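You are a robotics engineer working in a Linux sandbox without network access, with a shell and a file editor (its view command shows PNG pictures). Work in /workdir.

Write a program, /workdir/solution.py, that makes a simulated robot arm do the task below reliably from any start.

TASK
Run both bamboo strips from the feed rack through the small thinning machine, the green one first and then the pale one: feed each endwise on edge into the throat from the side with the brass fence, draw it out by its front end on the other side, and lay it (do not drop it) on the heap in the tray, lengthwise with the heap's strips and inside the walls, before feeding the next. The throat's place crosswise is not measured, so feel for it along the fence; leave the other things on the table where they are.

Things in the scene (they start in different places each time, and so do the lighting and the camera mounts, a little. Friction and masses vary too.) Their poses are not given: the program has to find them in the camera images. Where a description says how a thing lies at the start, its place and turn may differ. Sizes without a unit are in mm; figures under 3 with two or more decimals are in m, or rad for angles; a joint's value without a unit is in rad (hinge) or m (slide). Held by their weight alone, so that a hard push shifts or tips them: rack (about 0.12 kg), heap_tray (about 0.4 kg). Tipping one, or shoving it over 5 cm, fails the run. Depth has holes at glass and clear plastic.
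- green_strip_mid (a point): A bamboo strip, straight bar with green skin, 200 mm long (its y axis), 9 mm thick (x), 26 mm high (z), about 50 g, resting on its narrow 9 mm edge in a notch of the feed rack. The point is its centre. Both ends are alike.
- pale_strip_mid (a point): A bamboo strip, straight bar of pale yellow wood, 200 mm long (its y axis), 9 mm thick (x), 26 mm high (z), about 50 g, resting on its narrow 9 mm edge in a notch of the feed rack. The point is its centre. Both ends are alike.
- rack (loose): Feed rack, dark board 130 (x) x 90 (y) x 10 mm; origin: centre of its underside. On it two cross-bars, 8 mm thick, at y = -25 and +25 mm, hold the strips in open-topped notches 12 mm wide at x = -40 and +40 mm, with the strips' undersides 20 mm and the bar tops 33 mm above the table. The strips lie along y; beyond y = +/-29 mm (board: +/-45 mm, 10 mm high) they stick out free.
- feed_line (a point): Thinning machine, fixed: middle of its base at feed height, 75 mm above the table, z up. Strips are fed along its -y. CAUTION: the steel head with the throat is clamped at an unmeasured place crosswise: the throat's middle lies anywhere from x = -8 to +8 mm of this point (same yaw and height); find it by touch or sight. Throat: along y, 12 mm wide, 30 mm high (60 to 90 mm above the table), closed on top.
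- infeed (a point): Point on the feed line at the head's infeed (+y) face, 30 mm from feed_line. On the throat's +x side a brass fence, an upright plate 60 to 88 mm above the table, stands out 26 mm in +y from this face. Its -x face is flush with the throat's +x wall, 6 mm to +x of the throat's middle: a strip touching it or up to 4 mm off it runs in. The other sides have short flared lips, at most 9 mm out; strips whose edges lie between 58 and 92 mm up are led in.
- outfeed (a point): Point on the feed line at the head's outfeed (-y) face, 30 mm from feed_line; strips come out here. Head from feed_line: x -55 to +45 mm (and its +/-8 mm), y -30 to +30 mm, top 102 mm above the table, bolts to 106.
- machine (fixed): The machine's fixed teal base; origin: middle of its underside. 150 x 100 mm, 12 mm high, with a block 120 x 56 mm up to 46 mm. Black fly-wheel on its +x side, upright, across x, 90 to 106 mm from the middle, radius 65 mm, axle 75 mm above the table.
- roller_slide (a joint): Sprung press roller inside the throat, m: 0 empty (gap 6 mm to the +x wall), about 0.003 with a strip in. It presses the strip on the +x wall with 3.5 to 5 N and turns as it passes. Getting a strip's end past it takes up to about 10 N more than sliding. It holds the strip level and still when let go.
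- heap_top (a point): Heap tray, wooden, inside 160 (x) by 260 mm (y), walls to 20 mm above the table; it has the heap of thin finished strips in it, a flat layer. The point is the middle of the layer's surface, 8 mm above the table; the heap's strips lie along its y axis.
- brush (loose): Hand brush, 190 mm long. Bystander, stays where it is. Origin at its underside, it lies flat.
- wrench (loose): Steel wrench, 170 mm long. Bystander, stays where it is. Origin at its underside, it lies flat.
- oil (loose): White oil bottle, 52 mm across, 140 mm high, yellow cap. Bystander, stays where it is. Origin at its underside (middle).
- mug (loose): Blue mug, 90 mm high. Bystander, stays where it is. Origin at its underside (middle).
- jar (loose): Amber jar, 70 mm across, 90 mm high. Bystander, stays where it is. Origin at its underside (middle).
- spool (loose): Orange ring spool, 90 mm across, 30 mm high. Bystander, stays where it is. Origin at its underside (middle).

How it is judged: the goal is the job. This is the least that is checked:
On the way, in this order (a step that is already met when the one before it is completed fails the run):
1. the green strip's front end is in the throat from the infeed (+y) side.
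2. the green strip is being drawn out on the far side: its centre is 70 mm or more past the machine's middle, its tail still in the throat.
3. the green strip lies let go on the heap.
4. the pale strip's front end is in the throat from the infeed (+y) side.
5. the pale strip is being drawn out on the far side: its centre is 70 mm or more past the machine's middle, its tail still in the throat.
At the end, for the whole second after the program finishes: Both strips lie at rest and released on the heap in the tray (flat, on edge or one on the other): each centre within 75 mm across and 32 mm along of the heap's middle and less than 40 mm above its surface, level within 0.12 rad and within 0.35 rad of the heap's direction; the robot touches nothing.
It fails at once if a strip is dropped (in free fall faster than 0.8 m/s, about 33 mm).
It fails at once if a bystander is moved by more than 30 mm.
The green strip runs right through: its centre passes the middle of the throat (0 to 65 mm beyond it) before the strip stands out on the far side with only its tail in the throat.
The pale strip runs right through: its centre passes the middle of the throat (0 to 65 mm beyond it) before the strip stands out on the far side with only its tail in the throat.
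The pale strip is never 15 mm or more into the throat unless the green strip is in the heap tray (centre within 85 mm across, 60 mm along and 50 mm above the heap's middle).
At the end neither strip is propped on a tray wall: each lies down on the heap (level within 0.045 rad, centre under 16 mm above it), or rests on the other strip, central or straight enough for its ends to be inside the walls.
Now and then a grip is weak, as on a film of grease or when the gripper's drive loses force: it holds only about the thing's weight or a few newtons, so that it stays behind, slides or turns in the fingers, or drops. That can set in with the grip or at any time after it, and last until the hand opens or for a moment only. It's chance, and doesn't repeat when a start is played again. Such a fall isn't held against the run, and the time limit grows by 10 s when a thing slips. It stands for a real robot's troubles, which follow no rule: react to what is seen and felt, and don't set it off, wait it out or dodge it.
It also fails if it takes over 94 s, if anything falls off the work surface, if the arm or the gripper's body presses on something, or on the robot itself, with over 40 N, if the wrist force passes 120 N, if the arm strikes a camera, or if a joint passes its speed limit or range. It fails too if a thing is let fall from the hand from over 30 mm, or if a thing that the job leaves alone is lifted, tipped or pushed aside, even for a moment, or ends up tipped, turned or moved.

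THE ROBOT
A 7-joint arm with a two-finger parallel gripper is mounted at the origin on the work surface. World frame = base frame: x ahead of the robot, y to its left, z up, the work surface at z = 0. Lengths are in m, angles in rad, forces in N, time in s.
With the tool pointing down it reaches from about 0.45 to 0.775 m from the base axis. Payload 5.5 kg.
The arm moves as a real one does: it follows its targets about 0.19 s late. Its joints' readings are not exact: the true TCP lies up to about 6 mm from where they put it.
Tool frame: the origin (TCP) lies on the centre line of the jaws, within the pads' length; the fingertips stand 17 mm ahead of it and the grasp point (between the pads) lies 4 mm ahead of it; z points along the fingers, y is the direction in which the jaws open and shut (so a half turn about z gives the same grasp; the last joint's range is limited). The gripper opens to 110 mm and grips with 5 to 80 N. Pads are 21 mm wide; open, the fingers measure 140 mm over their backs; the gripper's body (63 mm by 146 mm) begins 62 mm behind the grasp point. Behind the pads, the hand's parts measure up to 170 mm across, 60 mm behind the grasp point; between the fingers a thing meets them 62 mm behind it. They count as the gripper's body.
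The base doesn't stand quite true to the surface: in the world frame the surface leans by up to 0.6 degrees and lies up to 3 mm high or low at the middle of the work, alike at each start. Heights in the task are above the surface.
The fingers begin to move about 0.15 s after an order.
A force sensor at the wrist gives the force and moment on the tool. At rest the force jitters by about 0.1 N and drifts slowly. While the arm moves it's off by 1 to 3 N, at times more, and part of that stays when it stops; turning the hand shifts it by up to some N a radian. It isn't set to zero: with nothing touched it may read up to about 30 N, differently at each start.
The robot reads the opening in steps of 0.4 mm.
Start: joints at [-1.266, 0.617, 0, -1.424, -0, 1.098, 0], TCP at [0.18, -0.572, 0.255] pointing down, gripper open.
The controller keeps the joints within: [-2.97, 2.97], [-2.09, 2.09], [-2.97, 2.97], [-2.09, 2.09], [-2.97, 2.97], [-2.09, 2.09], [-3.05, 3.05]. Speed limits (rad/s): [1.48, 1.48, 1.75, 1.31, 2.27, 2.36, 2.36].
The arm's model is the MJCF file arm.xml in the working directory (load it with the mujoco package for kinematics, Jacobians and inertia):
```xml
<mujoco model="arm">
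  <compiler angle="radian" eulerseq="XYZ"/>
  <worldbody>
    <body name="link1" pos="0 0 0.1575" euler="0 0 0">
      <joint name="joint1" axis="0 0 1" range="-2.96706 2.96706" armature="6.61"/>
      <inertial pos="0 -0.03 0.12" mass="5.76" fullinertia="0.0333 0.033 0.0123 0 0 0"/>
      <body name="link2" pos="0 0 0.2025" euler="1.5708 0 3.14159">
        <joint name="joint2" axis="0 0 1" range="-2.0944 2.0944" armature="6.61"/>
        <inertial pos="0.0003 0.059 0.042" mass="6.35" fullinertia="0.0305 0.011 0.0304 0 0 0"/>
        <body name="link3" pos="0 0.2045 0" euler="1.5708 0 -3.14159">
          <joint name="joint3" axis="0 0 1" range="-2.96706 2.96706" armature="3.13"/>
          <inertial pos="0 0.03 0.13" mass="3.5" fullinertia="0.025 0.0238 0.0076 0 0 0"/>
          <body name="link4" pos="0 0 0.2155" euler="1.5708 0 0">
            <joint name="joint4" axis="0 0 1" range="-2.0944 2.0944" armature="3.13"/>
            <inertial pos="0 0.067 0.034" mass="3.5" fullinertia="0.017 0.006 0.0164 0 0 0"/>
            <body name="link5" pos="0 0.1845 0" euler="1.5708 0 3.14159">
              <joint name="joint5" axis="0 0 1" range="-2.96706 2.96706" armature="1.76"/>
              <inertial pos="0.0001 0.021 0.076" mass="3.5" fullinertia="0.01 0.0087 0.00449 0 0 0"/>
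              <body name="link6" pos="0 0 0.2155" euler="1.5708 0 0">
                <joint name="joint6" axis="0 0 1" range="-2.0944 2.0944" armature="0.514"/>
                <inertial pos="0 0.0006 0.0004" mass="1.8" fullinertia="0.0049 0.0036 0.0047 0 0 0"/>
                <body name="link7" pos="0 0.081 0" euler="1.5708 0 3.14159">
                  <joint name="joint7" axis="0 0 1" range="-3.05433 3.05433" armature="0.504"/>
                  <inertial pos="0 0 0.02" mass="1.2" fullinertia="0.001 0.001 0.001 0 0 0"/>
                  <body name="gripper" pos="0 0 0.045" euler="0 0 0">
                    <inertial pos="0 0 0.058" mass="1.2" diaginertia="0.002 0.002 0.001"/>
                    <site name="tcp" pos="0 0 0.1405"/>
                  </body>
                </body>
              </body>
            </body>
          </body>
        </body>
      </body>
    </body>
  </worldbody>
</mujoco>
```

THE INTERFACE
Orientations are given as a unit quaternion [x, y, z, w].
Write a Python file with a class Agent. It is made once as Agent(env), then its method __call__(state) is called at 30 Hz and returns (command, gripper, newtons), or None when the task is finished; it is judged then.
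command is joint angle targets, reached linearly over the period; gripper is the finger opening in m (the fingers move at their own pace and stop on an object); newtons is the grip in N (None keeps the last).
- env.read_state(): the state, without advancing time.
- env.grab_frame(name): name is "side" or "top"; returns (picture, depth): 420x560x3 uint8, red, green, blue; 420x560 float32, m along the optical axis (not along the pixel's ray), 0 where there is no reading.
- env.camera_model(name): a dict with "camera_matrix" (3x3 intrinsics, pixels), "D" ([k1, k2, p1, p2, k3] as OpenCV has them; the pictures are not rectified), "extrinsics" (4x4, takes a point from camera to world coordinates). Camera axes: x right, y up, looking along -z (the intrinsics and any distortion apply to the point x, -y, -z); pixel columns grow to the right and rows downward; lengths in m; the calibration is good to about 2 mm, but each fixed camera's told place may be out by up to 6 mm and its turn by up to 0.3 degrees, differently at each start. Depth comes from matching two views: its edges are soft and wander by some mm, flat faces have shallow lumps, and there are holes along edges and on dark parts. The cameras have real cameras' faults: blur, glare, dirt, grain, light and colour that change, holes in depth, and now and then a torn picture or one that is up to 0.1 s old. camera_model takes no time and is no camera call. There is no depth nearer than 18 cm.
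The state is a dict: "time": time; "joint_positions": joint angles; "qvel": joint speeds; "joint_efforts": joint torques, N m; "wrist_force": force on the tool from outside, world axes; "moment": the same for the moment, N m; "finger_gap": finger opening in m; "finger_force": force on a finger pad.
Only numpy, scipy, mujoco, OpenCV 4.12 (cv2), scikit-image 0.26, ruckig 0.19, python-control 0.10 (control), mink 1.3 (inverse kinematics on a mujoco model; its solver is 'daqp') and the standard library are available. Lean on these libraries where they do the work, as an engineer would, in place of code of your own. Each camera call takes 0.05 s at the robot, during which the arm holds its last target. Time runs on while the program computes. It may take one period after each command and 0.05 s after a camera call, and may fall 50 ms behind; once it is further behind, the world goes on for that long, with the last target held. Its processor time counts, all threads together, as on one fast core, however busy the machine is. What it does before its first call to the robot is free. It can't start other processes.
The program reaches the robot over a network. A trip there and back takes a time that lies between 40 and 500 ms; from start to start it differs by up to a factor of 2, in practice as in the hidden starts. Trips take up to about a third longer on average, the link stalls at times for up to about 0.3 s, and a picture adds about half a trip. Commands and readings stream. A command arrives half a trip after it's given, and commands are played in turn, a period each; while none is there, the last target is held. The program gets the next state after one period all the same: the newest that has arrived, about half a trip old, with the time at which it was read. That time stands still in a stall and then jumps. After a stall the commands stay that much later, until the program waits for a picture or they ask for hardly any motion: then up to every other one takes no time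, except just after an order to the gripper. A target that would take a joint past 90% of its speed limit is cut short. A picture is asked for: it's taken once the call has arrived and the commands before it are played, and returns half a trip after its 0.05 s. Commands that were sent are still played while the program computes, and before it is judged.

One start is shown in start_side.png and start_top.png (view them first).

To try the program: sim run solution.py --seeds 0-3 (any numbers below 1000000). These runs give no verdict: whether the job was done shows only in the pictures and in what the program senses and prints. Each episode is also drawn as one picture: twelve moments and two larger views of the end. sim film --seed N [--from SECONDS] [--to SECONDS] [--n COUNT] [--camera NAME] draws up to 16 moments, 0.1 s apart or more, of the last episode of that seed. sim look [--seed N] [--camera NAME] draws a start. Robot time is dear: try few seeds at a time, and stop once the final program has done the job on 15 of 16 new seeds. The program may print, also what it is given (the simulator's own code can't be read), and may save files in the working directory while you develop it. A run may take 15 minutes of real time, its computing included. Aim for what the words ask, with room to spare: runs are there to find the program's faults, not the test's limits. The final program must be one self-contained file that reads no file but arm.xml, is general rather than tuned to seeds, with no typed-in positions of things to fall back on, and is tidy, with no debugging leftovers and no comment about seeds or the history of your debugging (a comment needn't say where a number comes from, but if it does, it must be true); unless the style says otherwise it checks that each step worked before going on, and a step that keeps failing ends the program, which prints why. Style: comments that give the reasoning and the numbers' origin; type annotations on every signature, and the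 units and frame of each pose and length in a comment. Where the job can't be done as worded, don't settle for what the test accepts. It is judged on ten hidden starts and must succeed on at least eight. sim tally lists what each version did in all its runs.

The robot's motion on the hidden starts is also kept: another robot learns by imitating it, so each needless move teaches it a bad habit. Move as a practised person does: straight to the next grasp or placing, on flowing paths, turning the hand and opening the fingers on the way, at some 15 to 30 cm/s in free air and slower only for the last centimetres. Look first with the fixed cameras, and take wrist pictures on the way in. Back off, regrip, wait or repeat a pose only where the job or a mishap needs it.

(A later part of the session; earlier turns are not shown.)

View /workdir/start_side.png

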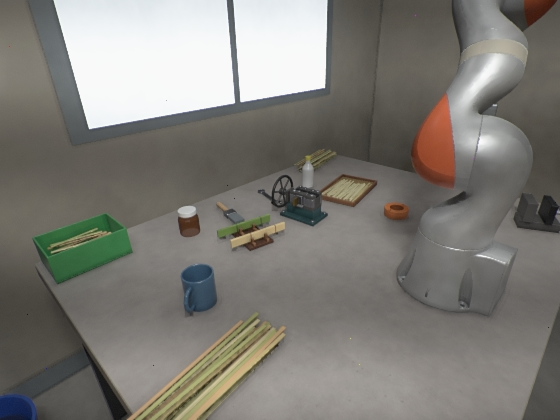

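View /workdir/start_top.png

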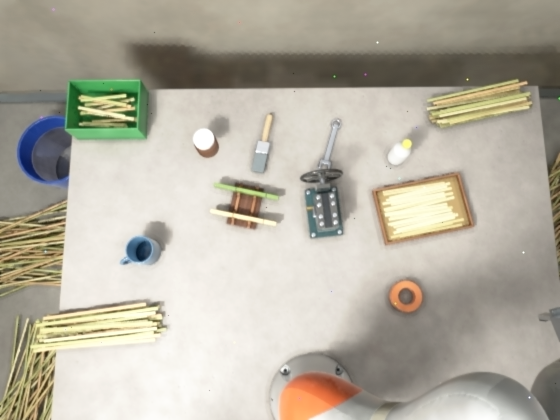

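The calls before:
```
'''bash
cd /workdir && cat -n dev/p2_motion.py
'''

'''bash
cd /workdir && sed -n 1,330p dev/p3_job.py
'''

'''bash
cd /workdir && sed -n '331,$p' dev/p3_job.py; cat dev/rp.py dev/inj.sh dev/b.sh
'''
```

```text
     1	
     2	
     3	# ---------------------------------------------------------------- the arm
     4	
     5	PERIOD = 1 / 30
     6	FAST = 0.28          # m/s in free air
     7	ACCELERATION = 0.9   # m/s^2
     8	TURN_LENGTH = 0.2    # m per rad: a turn takes as long as the swing of a held strip's far end
     9	GRASP_AHEAD = 0.004  # m from the TCP to the grasp point
    10	METRIC = np.array([1.0, 1.0, 1.0, TURN_LENGTH, TURN_LENGTH])
    11	
    12	
    13	@dataclass
    14	class Leg:
    15	    """A straight stretch of the hand's path."""
    16	    to: Array             # the pose it ends at
    17	    speed: float = FAST   # m/s
    18	    corner: float = 0.0   # m before its end at which the path starts to bend into the next leg
    19	
    20	
    21	def timed_path(start: Array, legs: Sequence[Leg]) -> Array:
    22	    """Hand poses, one a period, along the legs from rest to rest, with the corners rounded."""
    23	    corners = np.array([start] + [leg.to for leg in legs]) * METRIC
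    24	    lengths = np.maximum(np.linalg.norm(np.diff(corners, axis=0), axis=1), 1e-9)
    25	    ways = np.diff(corners, axis=0) / lengths[:, None]
    26	    points, limits, used = [corners[:1]], [[0.0]], 0.0
    27	    for i, leg in enumerate(legs):
    28	        last = i == len(legs) - 1
    29	        cut = 0.0 if last else min(leg.corner, lengths[i] - used)
    30	        cut_next = 0.0 if last else min(leg.corner, lengths[i + 1] * 0.6)
    31	        count = int((lengths[i] - used - cut) / 0.001) + 2
    32	        points.append(np.linspace(points[-1][-1], corners[i + 1] - cut * ways[i], count + 1)[1:])
    33	        limits.append(np.full(count, leg.speed))
    34	        if not last:  # a Bezier arc, taken slowly enough for its bend
    35	            t = np.linspace(0, 1, 21)[1:, None]
    36	            points.append(corners[i + 1] - (1 - t) ** 2 * cut * ways[i] + t ** 2 * cut_next * ways[i + 1])
    37	            bend = np.linalg.norm(ways[i + 1] - ways[i]) + 1e-6
    38	            most = np.sqrt(ACCELERATION * (cut + cut_next + 0.001) / bend)
    39	            limits.append(np.minimum(np.linspace(leg.speed, legs[i + 1].speed, 20), most))
    40	        used = cut_next
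    41	    path, speed = np.vstack(points), np.concatenate(limits)
    42	    speed[-1] = 0.0
    43	    travel = np.r_[0.0, np.cumsum(np.linalg.norm(np.diff(path, axis=0), axis=1))]
    44	    room = 2 * ACCELERATION * travel  # v^2 changes by at most this, forwards and backwards
    45	    squared = np.minimum.accumulate(speed ** 2 - room) + room
    46	    squared = np.minimum.accumulate((squared + room)[::-1])[::-1] - room
    47	    speed = np.sqrt(np.maximum(squared, 1e-8))
    48	    times = np.r_[0.0, np.cumsum(2 * np.diff(travel) / (speed[1:] + speed[:-1]))]
    49	    ticks = np.arange(0, times[-1] + 2 * PERIOD, PERIOD)
    50	    poses = np.stack([np.interp(ticks, times, column) for column in path.T], -1) / METRIC
    51	    poses[:-1] = uniform_filter1d(poses, 3, axis=0, mode="nearest")[:-1]  # softens the jerk
    52	    return poses
    53	
    54	
    55	class Kinematics:
    56	    """Converts between joint angles and hand poses."""
    57	
    58	    def __init__(self, joints: Array) -> None:
    59	        model = mujoco.MjModel.from_xml_path("arm.xml")
    60	        self.measured, self.commanded = mink.Configuration(model, joints), mink.Configuration(model, joints)
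    61	        self.tool = mink.FrameTask("tcp", "site", position_cost=1.0, orientation_cost=0.5)
    62	        self.elbow = mink.PostureTask(model, cost=[0, 0, 0.05, 0, 0, 0, 0])  # the spare joint keeps it up
    63	        self.elbow.set_target(np.zeros(7))
    64	        # The tool's axes in the hand's frame: z down and y along +x or -x, whichever it starts nearer.
    65	        jaws = self.measured.get_transform_frame_to_world("tcp", "site").rotation().as_matrix()[:, 1]
    66	        sign = np.sign(jaws[0])
    67	        self.tool_axes = np.array([[0.0, sign, 0.0], [sign, 0.0, 0.0], [0.0, 0.0, -1.0]])
    68	
    69	    def pose(self, joints: Array) -> Array:
    70	        self.measured.update(joints)
    71	        tcp = self.measured.get_transform_frame_to_world("tcp", "site").as_matrix()
    72	        turn = SURFACE_TURN.T @ tcp[:3, :3] @ self.tool_axes.T
    73	        place = SURFACE_TURN.T @ (tcp[:3, 3] + GRASP_AHEAD * tcp[:3, 2] - SURFACE_ORIGIN)
    74	        return pose_of(*place, np.arctan2(turn[1, 0], turn[0, 0]), np.arctan2(turn[2, 1], turn[2, 2]))
    75	
    76	    def joints(self, pose: Array) -> Array:
    77	        """Joint angles for a pose close to the last one asked for."""
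    78	        turn = SURFACE_TURN @ turn_of(pose) @ self.tool_axes
    79	        place = SURFACE_TURN @ pose[:3] + SURFACE_ORIGIN - GRASP_AHEAD * turn[:, 2]
    80	        self.tool.set_target(mink.SE3.from_rotation_and_translation(mink.SO3.from_matrix(turn), place))
    81	        for _ in range(2):
    82	            step = mink.solve_ik(self.commanded, [self.tool, self.elbow], 1.0, "daqp", damping=1e-6)
    83	            self.commanded.integrate_inplace(step, 1.0)
    84	        return self.commanded.q.copy()
```

```text


# ---------------------------------------------------------------- the job

# The grip is 35 mm from a strip's end. Pushed in until the fingers are 9 mm from the fence, the
# strip then stands 60 mm out of the far face: room for the same grip by its front end.
GRIP_ALONG = 0.065   # m from the strip's centre
GRIP_ABOVE = 0.007   # m: the fingertips then stay 7 mm above whatever the strip stands on
PUSHED_Y = -0.090    # m, machine frame: the front end at the end of the push
FEEL_Y = 0.047       # m: the front end midway between the lips (39 mm) and the fence's tip
ROLLER_Y = -0.006    # m: the front end is safely past the roller, which it was felt to meet at +10 mm
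DRAWN_Y = -0.250     # m: the hand with the tail out, even if the strip has slid to its very end
PAD_HALF = 0.0105    # m, along the strip
FINGER_REACH = 0.013  # m from the grasp point to the fingertips
TRAVEL_Z = 0.18      # m: the fingertips clear the fly-wheel and the bottle (140 mm)
WIDE, MEDIUM = 0.046, 0.034  # m, openings for where the cameras put a strip, and where the hand left it
NEAR_FENCE = 0.0007  # m off the throat's middle: the roller will press the strip that way
FIRM, LIGHT = 50.0, 10.0     # N. A light grip lets the strip slide rather than be forced down
LANE_X, LANE_GAP = -0.032, 0.046  # m across the heap: the first strip's place, and room for a finger
MISHAPS = 4          # for each strip, before the program gives up

Step = Generator[None, None, Any]  # yields once a period, having set the targets
# Of a strip after a mishap: "at hand" is resting between the fingers, or just below them.
Whereabouts = Literal["known", "at hand", "unknown"]


class Mishap(Exception):
    """A step went wrong in a way that may be put right; its text says how."""

    def __init__(self, how: str, place: Whereabouts = "unknown") -> None:
        super().__init__(how)
        self.place = place


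class Agent:
    """Looks once, then for each strip: pick, feel for the fence, push, step over, draw, lay."""

    def __init__(self, env: Any) -> None:
        self.env = env
        self.top, self.side = (Camera(name, env.camera_model(name)) for name in ("top", "side"))
        joints = env.read_state()["joint_positions"]
        self.kinematics = Kinematics(joints)
        self.hand = self.kinematics.pose(joints)  # pose as measured
        self.target = self.hand                   # pose as commanded
        self.last_held = self.hand                # last measured pose before the fingers met
        self.gap, self.opening, self.grip = 0.11, WIDE, FIRM  # m measured, m and N commanded
        self.pad_force = 0.0                      # N
        self.loads: deque[Array] = deque(maxlen=18)  # recent wrist force (N) and moment (N m), surface axes
        self.trim = np.zeros(5)  # added to the feeding poses, for how the strip sits in the fingers
        self.fence_felt = False
        self.job = self.run()

    def __call__(self, state: dict[str, Any]) -> tuple[Array, float, float] | None:
        self.hand, self.gap = self.kinematics.pose(state["joint_positions"]), state["finger_gap"]
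        self.pad_force = state["finger_force"]
        if self.gap > 2 * STRIP_HALF[0] - 0.001:
            self.last_held = self.hand
        self.loads.append(np.array([state["wrist_force"], state["moment"]]) @ SURFACE_TURN)
        try:
            next(self.job)
        except StopIteration:
            return None
        except Failure as failure:
            print(f"Stopped: {failure}.")
            return None
        return self.kinematics.joints(self.target), self.opening, self.grip

    # ---- sensing

    def look(self, camera: Camera) -> View:
        return View(camera, [self.env.grab_frame(camera.name)])

    def load(self, readings: int = 1) -> Array:
        """Force (row 0, N) and moment (row 1, N m) in the hand's axes, averaged; only changes count."""
        return np.mean(list(self.loads)[-readings:], 0) @ turn_of(self.hand)

    def pressed_up(self, newtons: float) -> bool:
        """Whether the upward force has just risen by this much; its zero wanders with the pose."""
        recent = np.array(self.loads)[:, 0, 2]
        return recent[-1] - np.median(recent[:12]) > newtons

    def empty(self) -> bool:
        """The fingers have met: the gap is under half a strip's thickness."""
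        return self.gap < STRIP_HALF[0]

    def loose(self) -> bool:
        """The pads have lost half of a firm grip's force, or the strip altogether."""
        return self.pad_force < FIRM / 2 or self.empty()

    def in_throat(self, pose: Array) -> bool:
        """Whether a strip at this pose lies along the feed line with part of it in the head."""
        ends = within(self.throat, ends_of(pose))
        low, high = sorted(ends[:, 1])
        inner = ends[abs(ends[:, 1]).argmin()]
        return (abs(ends[:, 0]) < 0.012).all() and abs(inner[2]) < 0.018 and low < HEAD_Y and high > -HEAD_Y

    # ---- moving

    def follow(self, *legs: Leg, until: Callable[[], bool] | None = None, yielding: bool = False) -> Step:
        """Move along the legs. Returns True if `until` cut that short.

        A yielding hand gives way across and vertically to forces beyond the roller's own 5 N.
        """
        zero, given = self.load(4)[0], np.zeros(3)
        for pose in timed_path(self.target, legs):
            if until and until():
                return True
            if yielding:
                force = self.load(2)[0] - zero
                excess = force - np.clip(force, [-6.0, -np.inf, -4.0], [7.0, np.inf, 4.0])
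                # Slow, as the arm is stiff (10 to 40 N/mm) and answers 0.3 s late.
                given += np.clip(0.0004 * excess, -0.004, 0.004) * PERIOD
            self.target = shifted(pose, *given)
            yield
        return False

    def halt(self) -> None:
        """Stop short: the lagging arm comes to rest about half way to its target."""
        self.target = (self.target + self.hand) / 2

    def wait(self, seconds: float, until: Callable[[], bool] | None = None) -> Step:
        """Hold still. Returns True if `until` cut that short."""
        for _ in range(round(seconds / PERIOD)):
            if until and until():
                return True
            yield
        return False

    def probe(self, *legs: Leg, until: Callable[[], bool]) -> Step:
        """Follow the legs, and keep watch until the lagging arm has too. Returns True if `until` came about."""
        return (yield from self.follow(*legs, until=until)) or (yield from self.wait(0.3, until))

    def settle(self, tolerance: float) -> Step:
        """Let the arm come within the tolerance (m) of its target."""
        yield
        yield from self.wait(1.0, until=lambda: np.linalg.norm((self.target - self.hand) * METRIC) < tolerance)

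    def crossing(self, to: Array) -> list[Leg]:
        """Legs that take the empty hand up, over whatever stands between, to above a pose."""
        x, y, _ = within(to, self.target)
        if abs(x) < 0.01 and abs(y) < 0.12 and abs(to[3] - self.target[3]) < 0.1:  # it is astride that strip
            over = max(self.target[2], to[2] + 0.025)
            return [Leg(raised(self.target, over), corner=0.01), Leg(raised(to, over), corner=0.01)] if abs(y) > 0.005 else []
        legs = [Leg(raised(self.target, TRAVEL_Z), corner=0.1)] if self.target[2] < TRAVEL_Z - 0.01 else []
        middle = raised((self.target + to) / 2, (max(self.target[2], TRAVEL_Z) + TRAVEL_Z) / 2)
        radius = np.linalg.norm(middle[:2])
        if radius < 0.47:  # a straight line would pass too near the base for the elbow
            middle[:2] *= 0.48 / radius
            legs.append(Leg(middle, corner=0.25))
        return legs + [Leg(raised(to, TRAVEL_Z), corner=0.1)]

    def take(self, strip: Strip, grasp: Array, legs: Sequence[Leg], width: float) -> Step:
        """Go by the legs to above a grasp, down astride the strip, and close.

        Returns the load just before the fingers met it.
        """
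        self.opening = width
        if strip.strayed:  # the fingertips may meet something; slowly, as the arm gives only 1 mm to 40 N
            yield from self.follow(*legs, Leg(shifted(grasp, z=0.022), 0.15))
            yield from self.settle(0.001)
            if (yield from self.probe(Leg(grasp, 0.008), until=lambda: self.pressed_up(4.0))):
                self.target = shifted(self.hand, z=0.001)
        else:
            above = [Leg(shifted(grasp, z=0.02), corner=0.01)] if legs else []
            yield from self.follow(*legs, *above, Leg(grasp, 0.1))
        strip.strayed, self.grip = False, FIRM
        free, thickness = self.load(), 2 * strip.half[0]
        for _ in range(round(2.0 / PERIOD)):
            # Slowly where a finger may meet the strip first, so as not to knock the light rack.
            near = thickness < self.opening < thickness + 0.016 and width >= WIDE
            self.opening = max(self.opening - (0.06 if near else 0.2) * PERIOD, 0.0)
            yield
            if self.gap > width - 0.012:
                free = self.load(6)
            if self.gap < thickness + 0.0015 and self.opening == 0.0:
                break
        yield from self.wait(0.3, until=lambda: not self.loose())  # the force takes a moment to build up
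        yield
        if abs(self.gap - thickness) > 0.003:
            raise Mishap(f"the fingers closed to {self.gap * 1000:.0f} mm, not on it")
        return free

    def release(self, width: float) -> Step:
        """Order the opening (m), and wait until the fingers are off the strip."""
        enough = min(self.gap + 0.004, width - 0.002)
        self.opening = width
        for newtons in (self.grip, FIRM):  # fingertips that rub on something need the drive's force
            self.grip = newtons
            if (yield from self.wait(1.2, until=lambda: self.gap > enough)):
                return
        raise Failure("the fingers do not open")

    def set_down(self, hand: Array) -> Step:
        """From just above, lower the held strip until it rests, near the given pose of the hand."""
        def rests() -> bool:  # higher up it is only the low end of a tilted strip, which will turn level
            return self.pressed_up(3.0 if self.hand[2] < hand[2] + 0.005 else 9.0) or self.empty()

        self.grip = LIGHT
        legs = Leg(shifted(hand, z=0.003), 0.04, corner=0.002), Leg(shifted(hand, z=-0.006), 0.006)
        if (yield from self.probe(*legs, until=rests)):
            self.target = raised(self.target, self.hand[2] + 0.0003)  # back to where it first touched

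    # ---- the steps

    def survey(self) -> None:
        """Find everything before the arm comes into view."""
        top = [self.env.grab_frame("top") for _ in range(3)]  # their median is rid of a torn one
        side = self.env.grab_frame("side")
        self.top.level(np.median([depth for _, depth in top], 0))
        self.side.level(side[1])
        self.scene, self.side_scene = View(self.top, top), View(self.side, [side])
        self.throat = find_throat(self.scene)              # pose of the throat's middle
        self.heap = find_heap(self.scene, self.throat[3])  # pose of the middle of the heap's surface
        self.strips = find_racked_strips(self.scene, self.throat[3])
        align_side(self.side_scene, self.strips)
        # The contrast of each strip in full view of each camera, to judge later fits by.
        self.full = {(view.camera.name, strip.colour):
                     fit_strip([view.showing(strip.colour)], strip.pose, [0.002, 0.003, 0, 0, 0], rounds=3)[1]
                     for view in (self.scene, self.side_scene) for strip in self.strips}

    def glance(self, strip: Strip, *guesses: tuple[Array, Sequence[float]]) -> tuple[Array, float]:
        """The strip's pose, the best of the (pose, span) guesses, and the share of it that shows.

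        It is seen from the side, because the arm hides it from the top camera.
        """
        seen = self.look(self.side).showing(strip.colour)
        pose, contrast = max((fit_strip([seen], *guess, rounds=35) for guess in guesses), key=lambda fit: fit[1])
        return pose, contrast / self.full["side", strip.colour]

    def feeding(self, front_y: float, x: float = NEAR_FENCE) -> Array:
        """The hand's pose with the strip level and its front end at (x, front_y), m in the throat's frame."""
        return shifted(self.throat, x, front_y + STRIP_HALF[1] + GRIP_ALONG, GRIP_ABOVE) + self.trim

    def held(self) -> Array:
        """The pose that the strip being fed is meant to have."""
        return shifted(self.target - self.trim, y=-GRIP_ALONG, z=-GRIP_ABOVE)

    def front_y(self, pose: Array) -> float:
        """Where along the feed line (m, throat's frame) a strip at this pose has its front end."""
        return within(self.throat, shifted(pose, y=-STRIP_HALF[1]))[1]

    def pick(self, strip: Strip) -> Step:
        """Take the strip by its tail and bring its front end beside the fence."""
        if strip.flat:
            raise Failure(f"the {strip.colour} strip has fallen on its face and cannot be fed on edge")
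        grasp = shifted(strip.pose, y=GRIP_ALONG, z=GRIP_ABOVE)
        if strip.strayed and not hand_has_room(self.scene, grasp[None])[0]:
            raise Failure(f"there is no room for the hand at the {strip.colour} strip's tail")
        free = yield from self.take(strip, grasp, self.crossing(grasp), WIDE)
        # Its weight, 50 g at 65 mm, shows as 0.03 N m once it hangs free. That is read during
        # the upright lift, before a strip that still lay in its notch could drag the rack along.
        moments: list[float] = []

        def slipping() -> bool:
            if self.hand[2] - grasp[2] > 0.003 and len(moments) < 5:
                moments.append((self.load() - free)[1, 0])
                if len(moments) == 5: print("lift", np.array(moments) * 1e3)
            return self.loose() or len(moments) == 5 and np.mean(moments) < 0.01

        self.trim = np.zeros(5)
        lifted = np.r_[grasp[:2], max(FEED_Z + GRIP_ABOVE, grasp[2] + 0.03), grasp[3], 0.0]
        if not (yield from self.follow(Leg(lifted, 0.09, corner=0.008), *self.way_in(lifted), until=slipping)):
            return
        self.halt()
        if np.linalg.norm(self.hand[:2] - grasp[:2]) < 0.02:
            yield from self.put_down(strip, "it slipped as it was lifted")
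        yield from self.aim(strip)  # before a front end that has sunk sweeps anything along
        yield from self.follow(*self.way_in(self.target), until=self.empty)

    def way_in(self, hand: Array) -> list[Leg]:
        """Legs from a pose of the hand at feed height that bring the strip's front end beside the fence."""
        x, y, _ = within(self.throat, shifted(hand - self.trim, y=-GRIP_ALONG - STRIP_HALF[1]))
        stand_off = -0.001 if self.fence_felt else -0.013  # m; cameras and arm may disagree by 12 mm
        # It comes in from beyond the fly-wheel's rim (y = 65 mm), unless it is on the free side.
        way_y = np.clip(y, FEEL_Y + 0.016, 0.085) if x < 0 else 0.085
        legs = [Leg(self.feeding(way_y, stand_off), 0.22, corner=0.02), Leg(self.feeding(FEEL_Y, stand_off), 0.1)]
        if x >= 0 and y < way_y:
            legs.insert(0, Leg(hand + np.r_[turn_of(self.throat)[:, 1] * (way_y - y), 0, 0], corner=0.01))
        return legs

    def put_down(self, strip: Strip, why: str) -> Step:
        """Stand a badly held strip back in its place or on the bare surface, and report the mishap."""
        if not self.empty():
            x, y, _ = within(strip.pose, ends_of(self.held())).T
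            if abs(x).max() < 0.025 and abs(y.mean()) < 0.1:  # still in line with where it was picked
                legs, hand = [], shifted(strip.pose, y=GRIP_ALONG, z=GRIP_ABOVE)
            else:
                back, hand = free_place(self.scene, self.target, GRIP_ALONG)
                legs = [Leg(raised(shifted(self.target, y=back), self.target[2]), 0.15, corner=0.01)]
                strip.pose = shifted(hand, y=-GRIP_ALONG, z=-GRIP_ABOVE)
            legs += [Leg(raised(hand, self.target[2]), 0.15, corner=0.005), Leg(shifted(hand, z=0.015), 0.08)]
            if not (yield from self.follow(*legs, until=self.empty)):
                yield from self.set_down(hand)
        raise Mishap(why, "at hand")

    def feel_fence(self, strip: Strip) -> Step:
        """Move the front end sideways until it touches the fence, which fixes the throat for the arm."""
        zero = np.zeros((2, 3))

        def push_back() -> float:  # N on the front end, from the moment, which is far steadier than the force
            return (zero - self.load())[1, 2] / (GRIP_ALONG + STRIP_HALF[1])

        for _ in range(2):
            yield from self.settle(0.005)
            zero = self.load(3)
            yield from self.follow(Leg(self.feeding(FEEL_Y, 0.02), 0.014), until=lambda: push_back() > 0.5 or self.loose())
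            if push_back() > 0.5:
                break
            yield from self.follow(Leg(self.feeding(FEEL_Y, -0.013), 0.05))
            yield from self.aim(strip)  # it may have sunk, and passed under the fence
        else:
            yield from self.put_down(strip, "it did not meet the fence")
        give = push_back() / 1700  # m; as measured, the front end gives about 1 mm to 1.7 N
        error = turn_of(self.throat)[:, 0] * (within(self.throat, self.hand)[0] - give - FENCE_PLAY)
        print("fence", error * 1e3)
        # Arm and cameras disagree by this much, so all that the cameras have placed moves with it.
        shift = np.r_[error, 0.0, 0.0]
        self.throat, self.heap = self.throat + shift, self.heap + shift
        for other in self.strips:
            other.pose, other.racked = other.pose + shift, other.racked + shift
        for camera in (self.top, self.side):
            camera.place = camera.place + error
        self.fence_felt = True
        self.target = self.feeding(FEEL_Y)

    def aim(self, strip: Strip) -> Step:
        """See how the strip sits in the fingers, and bring its front end to the throat's height."""
        for _ in range(3):
            yield from self.settle(0.003)
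            hanging = shifted(self.target + pose_of(0, 0, 0, 0, 0.3), y=-GRIP_ALONG, z=-GRIP_ABOVE)
```

```text
            span = [0, 0.02, 0.014, 0, 0.18]
            seen, share = self.glance(strip, (self.held(), span), (hanging, span))
            _, back, high = within(shifted(self.held(), y=-STRIP_HALF[1]), shifted(seen, y=-STRIP_HALF[1]))
            print("aim", within(self.held(), seen) * 1e3, "pitch %.1f high %.1f share %.2f" % (np.degrees(seen[4]), high * 1e3, share))
            if self.loose() or share < 0.35 or abs(back) > 0.016 or abs(high) > 0.032:
                break
            # Within this it has not slipped, for weight only turns it down. The lips take up 4 mm,
            # and the look is hardly surer than the arm, so the two share the say.
            if -0.005 < high < 0.009:
                change = pose_of(0, 0, -0.5 * min(high, 0.004))
                self.trim += change
                self.target = self.target + change
                return
            # It has turned about the pads, or slid down them: the hand makes up for that.
            change = pose_of(0, 0, -seen[4] * GRIP_ALONG - within(self.held(), seen)[2], 0, -seen[4])
            self.trim += change
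            yield from self.follow(Leg(self.target + change, 0.08), until=self.empty)
        yield from self.put_down(strip, "it turned or slid in the fingers")

    def push(self, strip: Strip) -> Step:
        """Push the strip through until its front end stands out, and let go."""
        for _ in range(3):
            zero, start = self.load(4), self.front_y(self.held())
            legs = [Leg(self.feeding(start - 0.006), 0.03, corner=0.003)]
            if start > ROLLER_Y + 0.008:
                legs.append(Leg(self.feeding(ROLLER_Y), 0.04, corner=0.005))
            # Sliding and the roller together take under 15 N, so more is a jam.
            if not (yield from self.follow(*legs, Leg(self.feeding(PUSHED_Y), 0.1), yielding=True,
                                           until=lambda: (self.load() - zero)[0, 1] > 20.0 or self.loose())):
                break
            self.target = shifted(self.hand, y=0.001)
            print("push stopped", self.front_y(self.held()) * 1e3, self.loose())
            if self.front_y(self.held()) < ROLLER_Y:  # the roller has it, so it can be let go and retaken
                break
            yield from self.follow(Leg(self.feeding(FEEL_Y, 0.0), 0.06), until=self.empty)
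            yield from self.aim(strip)
        else:
            self.fence_felt = False
            yield from self.put_down(strip, "it does not run into the throat")
        yield from self.settle(0.005)
        # Only its tail shows. If it slid unfelt it is further back, or stuck at the roller and drooping.
        drooping = shifted(self.throat + pose_of(0, 0, 0, 0, -0.2), y=0.11)
        seen, share = self.glance(strip, (shifted(self.held(), y=0.055), [0, 0.07, 0.004, 0, 0]),
                                  (drooping, [0, 0.015, 0.015, 0, 0.15]))
        print("pushed", within(self.held(), seen) * 1e3, np.degrees(seen[4]), share)
        if self.empty():
            raise Mishap("it left the fingers on the way in")
        if share < 0.12 or not self.in_throat(seen):
            yield from self.follow(Leg(self.feeding(FEEL_Y + 0.01), 0.08), until=self.empty)
            yield from self.put_down(strip, "it missed the throat")
        strip.pose = shifted(self.throat, y=self.front_y(seen) + STRIP_HALF[1]) if seen[4] == 0 else seen
        yield from self.release(MEDIUM)
        if not self.stands_out(strip):
            raise Mishap("it stayed behind as the hand pushed", "at hand")

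    def stands_out(self, strip: Strip) -> bool:
        """Whether enough of a strip in the throat is out on the far side for a whole pad."""
        return self.front_y(strip.pose) < PUSHED_Y + 0.02

    def feed(self, strip: Strip) -> Step:
        yield from self.pick(strip)
        if not self.fence_felt:
            yield from self.feel_fence(strip)
        yield from self.aim(strip)
        yield from self.push(strip)

    def feed_on(self, strip: Strip) -> Step:
        """Take the tail of a strip that is part way in, where it may droop, and push it the rest."""
        grasp = shifted(strip.pose, y=GRIP_ALONG, z=GRIP_ABOVE)
        grasp = shifted(np.r_[grasp[:3], self.throat[3], grasp[4]], x=-within(self.throat, grasp)[0])
        strip.strayed |= grasp[2] < FEED_Z - 0.01  # its tail has sunk to where the rack may be
        yield from self.take(strip, grasp, self.crossing(grasp) if strip.strayed else [], WIDE)
        self.trim = np.zeros(5)
        yield from self.follow(Leg(self.feeding(self.front_y(strip.pose)), 0.05), yielding=True)
        yield from self.push(strip)

    def draw(self, strip: Strip) -> Step:
        """Step over the head, take the front end, draw the strip out and lay it on the heap."""
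        strip.through = True
        centre_y = within(self.throat, strip.pose)[1]
        grasp_y = min(centre_y - GRIP_ALONG, -HEAD_Y - 0.028)  # half a pad and the cameras' error off the head
        grasp = shifted(self.throat, y=grasp_y, z=GRIP_ABOVE)
        over = HEAD_TOP_Z + FINGER_REACH + 0.022
        if strip.strayed:
            legs = self.crossing(grasp)
        elif within(self.throat, self.target)[1] > 0:  # it has just pushed: a low hop is enough
            legs = [Leg(raised(self.target, over), corner=0.03), Leg(raised(grasp, over), corner=0.025)]
        else:                                          # it has slid off the front end
            legs = []
        yield from self.take(strip, grasp, legs, MEDIUM)
        try:
            yield from self.lay(strip, np.array([0, grasp_y - centre_y, GRIP_ABOVE]),
                                Leg(shifted(self.throat, y=DRAWN_Y, z=GRIP_ABOVE), 0.14, corner=0.008))
        except Mishap:
            # Fingers that slide off close as the pads' edge passes the front end: that is where it is.
            centre_y = within(self.throat, self.last_held)[1] + PAD_HALF + STRIP_HALF[1]
            if not self.empty() or centre_y + STRIP_HALF[1] < 0.015:  # the roller no longer holds its tail
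                raise
            strip.pose = shifted(self.throat, y=centre_y)
            raise Mishap("it stayed behind as the hand pulled", "known") from None

    def fetch(self, strip: Strip) -> Step:
        """Take a strip that has been through, wherever it fell, and lay it on the heap."""
        above = FINGER_REACH - 0.002 if strip.flat else GRIP_ABOVE  # fingertips 2 or 6 mm below its centre
        grips = np.array([[0, along, above] for along in (0, -0.03, 0.03, -0.06, 0.06)])  # its middle if may be
        grasps = np.array([shifted(strip.pose, *grip) for grip in grips])
        room = hand_has_room(self.scene, grasps)
        if not room.any():
            raise Failure(f"there is no room for the hand at the {strip.colour} strip")
        grip, grasp = grips[room.argmax()], grasps[room.argmax()]
        yield from self.take(strip, grasp, self.crossing(grasp), 2 * strip.half[0] + 0.026)
        yield from self.lay(strip, grip + [0, 0, self.target[2] - grasp[2]],
                            Leg(raised(self.target, self.target[2] + 0.04), 0.1, corner=0.01))

    def lay(self, strip: Strip, grip: Array, out: Leg) -> Step:
        """Take the strip, held at `grip` (m, its own frame), by the leg `out` and on to the heap."""
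        others = [within(self.heap, other.pose)[0] for other in self.strips if other.laid]
        lane = others[0] - np.copysign(LANE_GAP + 0.009 * strip.flat, others[0]) if others else LANE_X
        place = shifted(self.heap, x=lane, z=strip.half[2])
        place[3] = nearest_yaw(place[3], self.target[3])
        hand = shifted(place, *grip)
        legs = [out, Leg(shifted(hand, z=0.035), 0.22, corner=0.02),  # 23 mm clear of the walls
                Leg(shifted(hand, z=0.012), 0.12)]
        if not (yield from self.follow(*legs, until=self.empty, yielding=self.in_throat(strip.pose))):
            yield from self.set_down(hand)
        if self.empty():
            raise Mishap("it left the fingers on its way to the heap")
        yield from self.release(2 * strip.half[0] + 0.018)
        top = self.look(self.top)
        strip.pose, contrast = fit_from_above(top.news(self.scene, strip.colour, strip.racked), place,
                                              [0.012, 0.045, 0, 0.06, 0], strip.half)
        print("laid", within(place, strip.pose) * 1e3, contrast)
        if contrast < 0.015 or not self.on_heap(strip):
            raise Mishap("it was not seen to lie inside the walls")
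        strip.laid = True
        self.look_at_rack(top)

    def look_at_rack(self, top: View) -> None:
        """Place afresh the strip that is still to be fed: taking the other may have nudged the rack."""
        for strip in self.strips:
            if not strip.through:
                strip.pose, contrast = fit_from_above(top.showing(strip.colour), strip.pose, [0.025, 0.02, 0, 0.3, 0])
                print("rack", within(strip.racked, strip.pose) * 1e3, np.degrees(strip.pose - strip.racked)[3:4], contrast / self.full["top", strip.colour])
                if contrast < 0.5 * self.full["top", strip.colour]:
                    self.search(strip, top)

    def search(self, strip: Strip, top: View) -> None:
        """Find the strip wherever it is, in a fresh top view and one from the side."""
        views = [top, self.look(self.side)]
        other = next(other for other in self.strips if other is not strip)
        evidence = [view.news(before, strip.colour, strip.racked).without(other.pose, other.half + 0.008)
                    for view, before in zip(views, (self.scene, self.side_scene))]
        pose, strip.flat = find_stray(views, evidence, self.heap)
        if np.cos(pose[3] - self.throat[3]) < 0:  # seen end for end
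            pose[3:] = nearest_yaw(pose[3], self.throat[3]), -pose[4]
        print("stray", within(self.throat, pose) * 1e3, np.degrees(pose[3:]), strip.flat)
        strip.pose, strip.strayed = pose, True

    def on_heap(self, strip: Strip) -> bool:
        """Whether the strip lies low and lengthwise, with its ends 8 mm or more inside the walls."""
        ends = within(self.heap, ends_of(strip.pose))
        return (abs(ends) < [0.072 - strip.half[0], 0.122, 0.028]).all() and np.ptp(ends[:, 0]) < 0.05

    def find_again(self, strip: Strip, place: Whereabouts) -> Step:
        """After a mishap, let go and see where the strip is."""
        yield from self.settle(0.003)
        yield from self.release(max(self.opening, self.gap + 0.02, WIDE if place == "at hand" else 0))
        if place == "known":
            return
        if place == "at hand" and abs(within(strip.pose, self.target)[0]) < 0.01:
            yield from self.wait(0.3)
            guess = shifted(strip.pose, x=within(strip.pose, self.target)[0])
            lodged = self.in_throat(guess)  # then it may droop; else it stands level on what is there
            if lodged:
                seen, share = self.glance(strip, (guess, [0, 0.012, 0.02, 0, 0.2]))
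            else:  # it may have been pushed back through the fingers
                span = [0.008, 0.04, 0, 0, 0]
                seen, share = self.glance(strip, (guess, span), (shifted(guess, y=0.075), span))
            print("at hand", within(guess, seen) * 1e3, np.degrees(seen[4]), share)
            if share > (0.2 if lodged else 0.35):
                strip.pose = shifted(seen, x=within(seen, self.target)[0])
                return
        # The arm hides its own side of the machine from the top camera, so it goes to the other.
        yield from self.follow(*self.crossing(shifted(self.throat, y=0.22 if strip.through else -0.22)))
        yield from self.settle(0.02)
        self.search(strip, self.look(self.top))
        strip.laid = strip.through and self.on_heap(strip)

    def run_through(self, strip: Strip) -> Step:
        """Do whichever step the strip's place calls for, until it lies on the heap."""
        mishaps = 0
        while not strip.laid:
            try:
                if self.in_throat(strip.pose):
                    yield from self.draw(strip) if self.stands_out(strip) else self.feed_on(strip)
                else:
                    yield from self.fetch(strip) if strip.through else self.feed(strip)
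            except Mishap as mishap:
                print(f"The {strip.colour} strip: {mishap}.")
                mishaps += 1
                if mishaps > MISHAPS:
                    raise Failure(f"the {strip.colour} strip went wrong {mishaps} times") from mishap
                yield from self.find_again(strip, mishap.place)

    def run(self) -> Step:
        self.survey()
        for strip in self.strips:
            yield from self.run_through(strip)
        yield from self.follow(Leg(raised(self.target, max(self.target[2], 0.1))))
        yield from self.settle(0.003)
        print("Both strips lie on the heap.")
import sys,pickle;sys.path.insert(0,"/workdir")
import solution as M
from solution import *
np.set_printoptions(precision=1,suppress=True,linewidth=200)
def load(n):
    f=open(f"/workdir/logs/{n}.pkl","rb");L=pickle.load(f)
    if "rows" not in L:
        L={"rows":[],"frames":[],**L}
        try:
            while 1:
                k,v=pickle.load(f)
                if k in("rows","frames"):L[k].append(v)
                else:L[k]=v
        except EOFError:pass
    return L
def agent(L):
    class Env:
        i=0
        def read_state(s):return L["rows"][0]
        def camera_model(s,n):return L[n+"_m"]
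        def grab_frame(s,n):
            f=L["frames"][s.i];s.i+=1;assert f[0]==n;return f[2],f[3]
    A=Agent(Env());A.survey();A.shift=L["throat"]-A.throat;A.throat=A.throat+A.shift;A.heap=A.heap+A.shift
    for c in(A.top,A.side):c.place=c.place+A.shift[:3]
    return A
def draw(im,cam,pose,half=STRIP_HALF,k=4,col=(0,0,255),o=(0,0)):
    for a,b in (cam.project(to_surface(pose[None],silhouette(cam,pose,half))[0])-o+.5)*k-.5: cv2.line(im,tuple((a*8).astype(int)),tuple((b*8).astype(int)),col,1,cv2.LINE_AA,3)
def crop(img,cam,pose,k=4,w=50,h=35):
    u,v=cam.project(pose[:3]).astype(int);a=img[v-h:v+h,u-w:u+w]
    a=a[...,::-1] if a.ndim==3 else cv2.cvtColor(np.uint8(np.clip(np.nan_to_num(a,nan=-1)*400+80,0,255)),cv2.COLOR_GRAY2BGR)
    return cv2.resize(a,None,fx=k,fy=k,interpolation=cv2.INTER_CUBIC),(u-w,v-h)
# usage: inj.sh name seed plan
cd /workdir; (cat solution.py; echo 'np.set_printoptions(precision=1,suppress=True)'; echo "PLAN=$3"; cat dev/inject.py dev/logger.py) > dev/run_$1.py; sim run dev/run_$1.py --seeds $2 | grep -v "printed"
cd /workdir; cat dev/p1_vision.py dev/p2_motion.py dev/p3_job.py > solution.py; (cat solution.py; echo 'np.set_printoptions(precision=1,suppress=True)'; cat $1 dev/logger.py) > dev/run.py
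```

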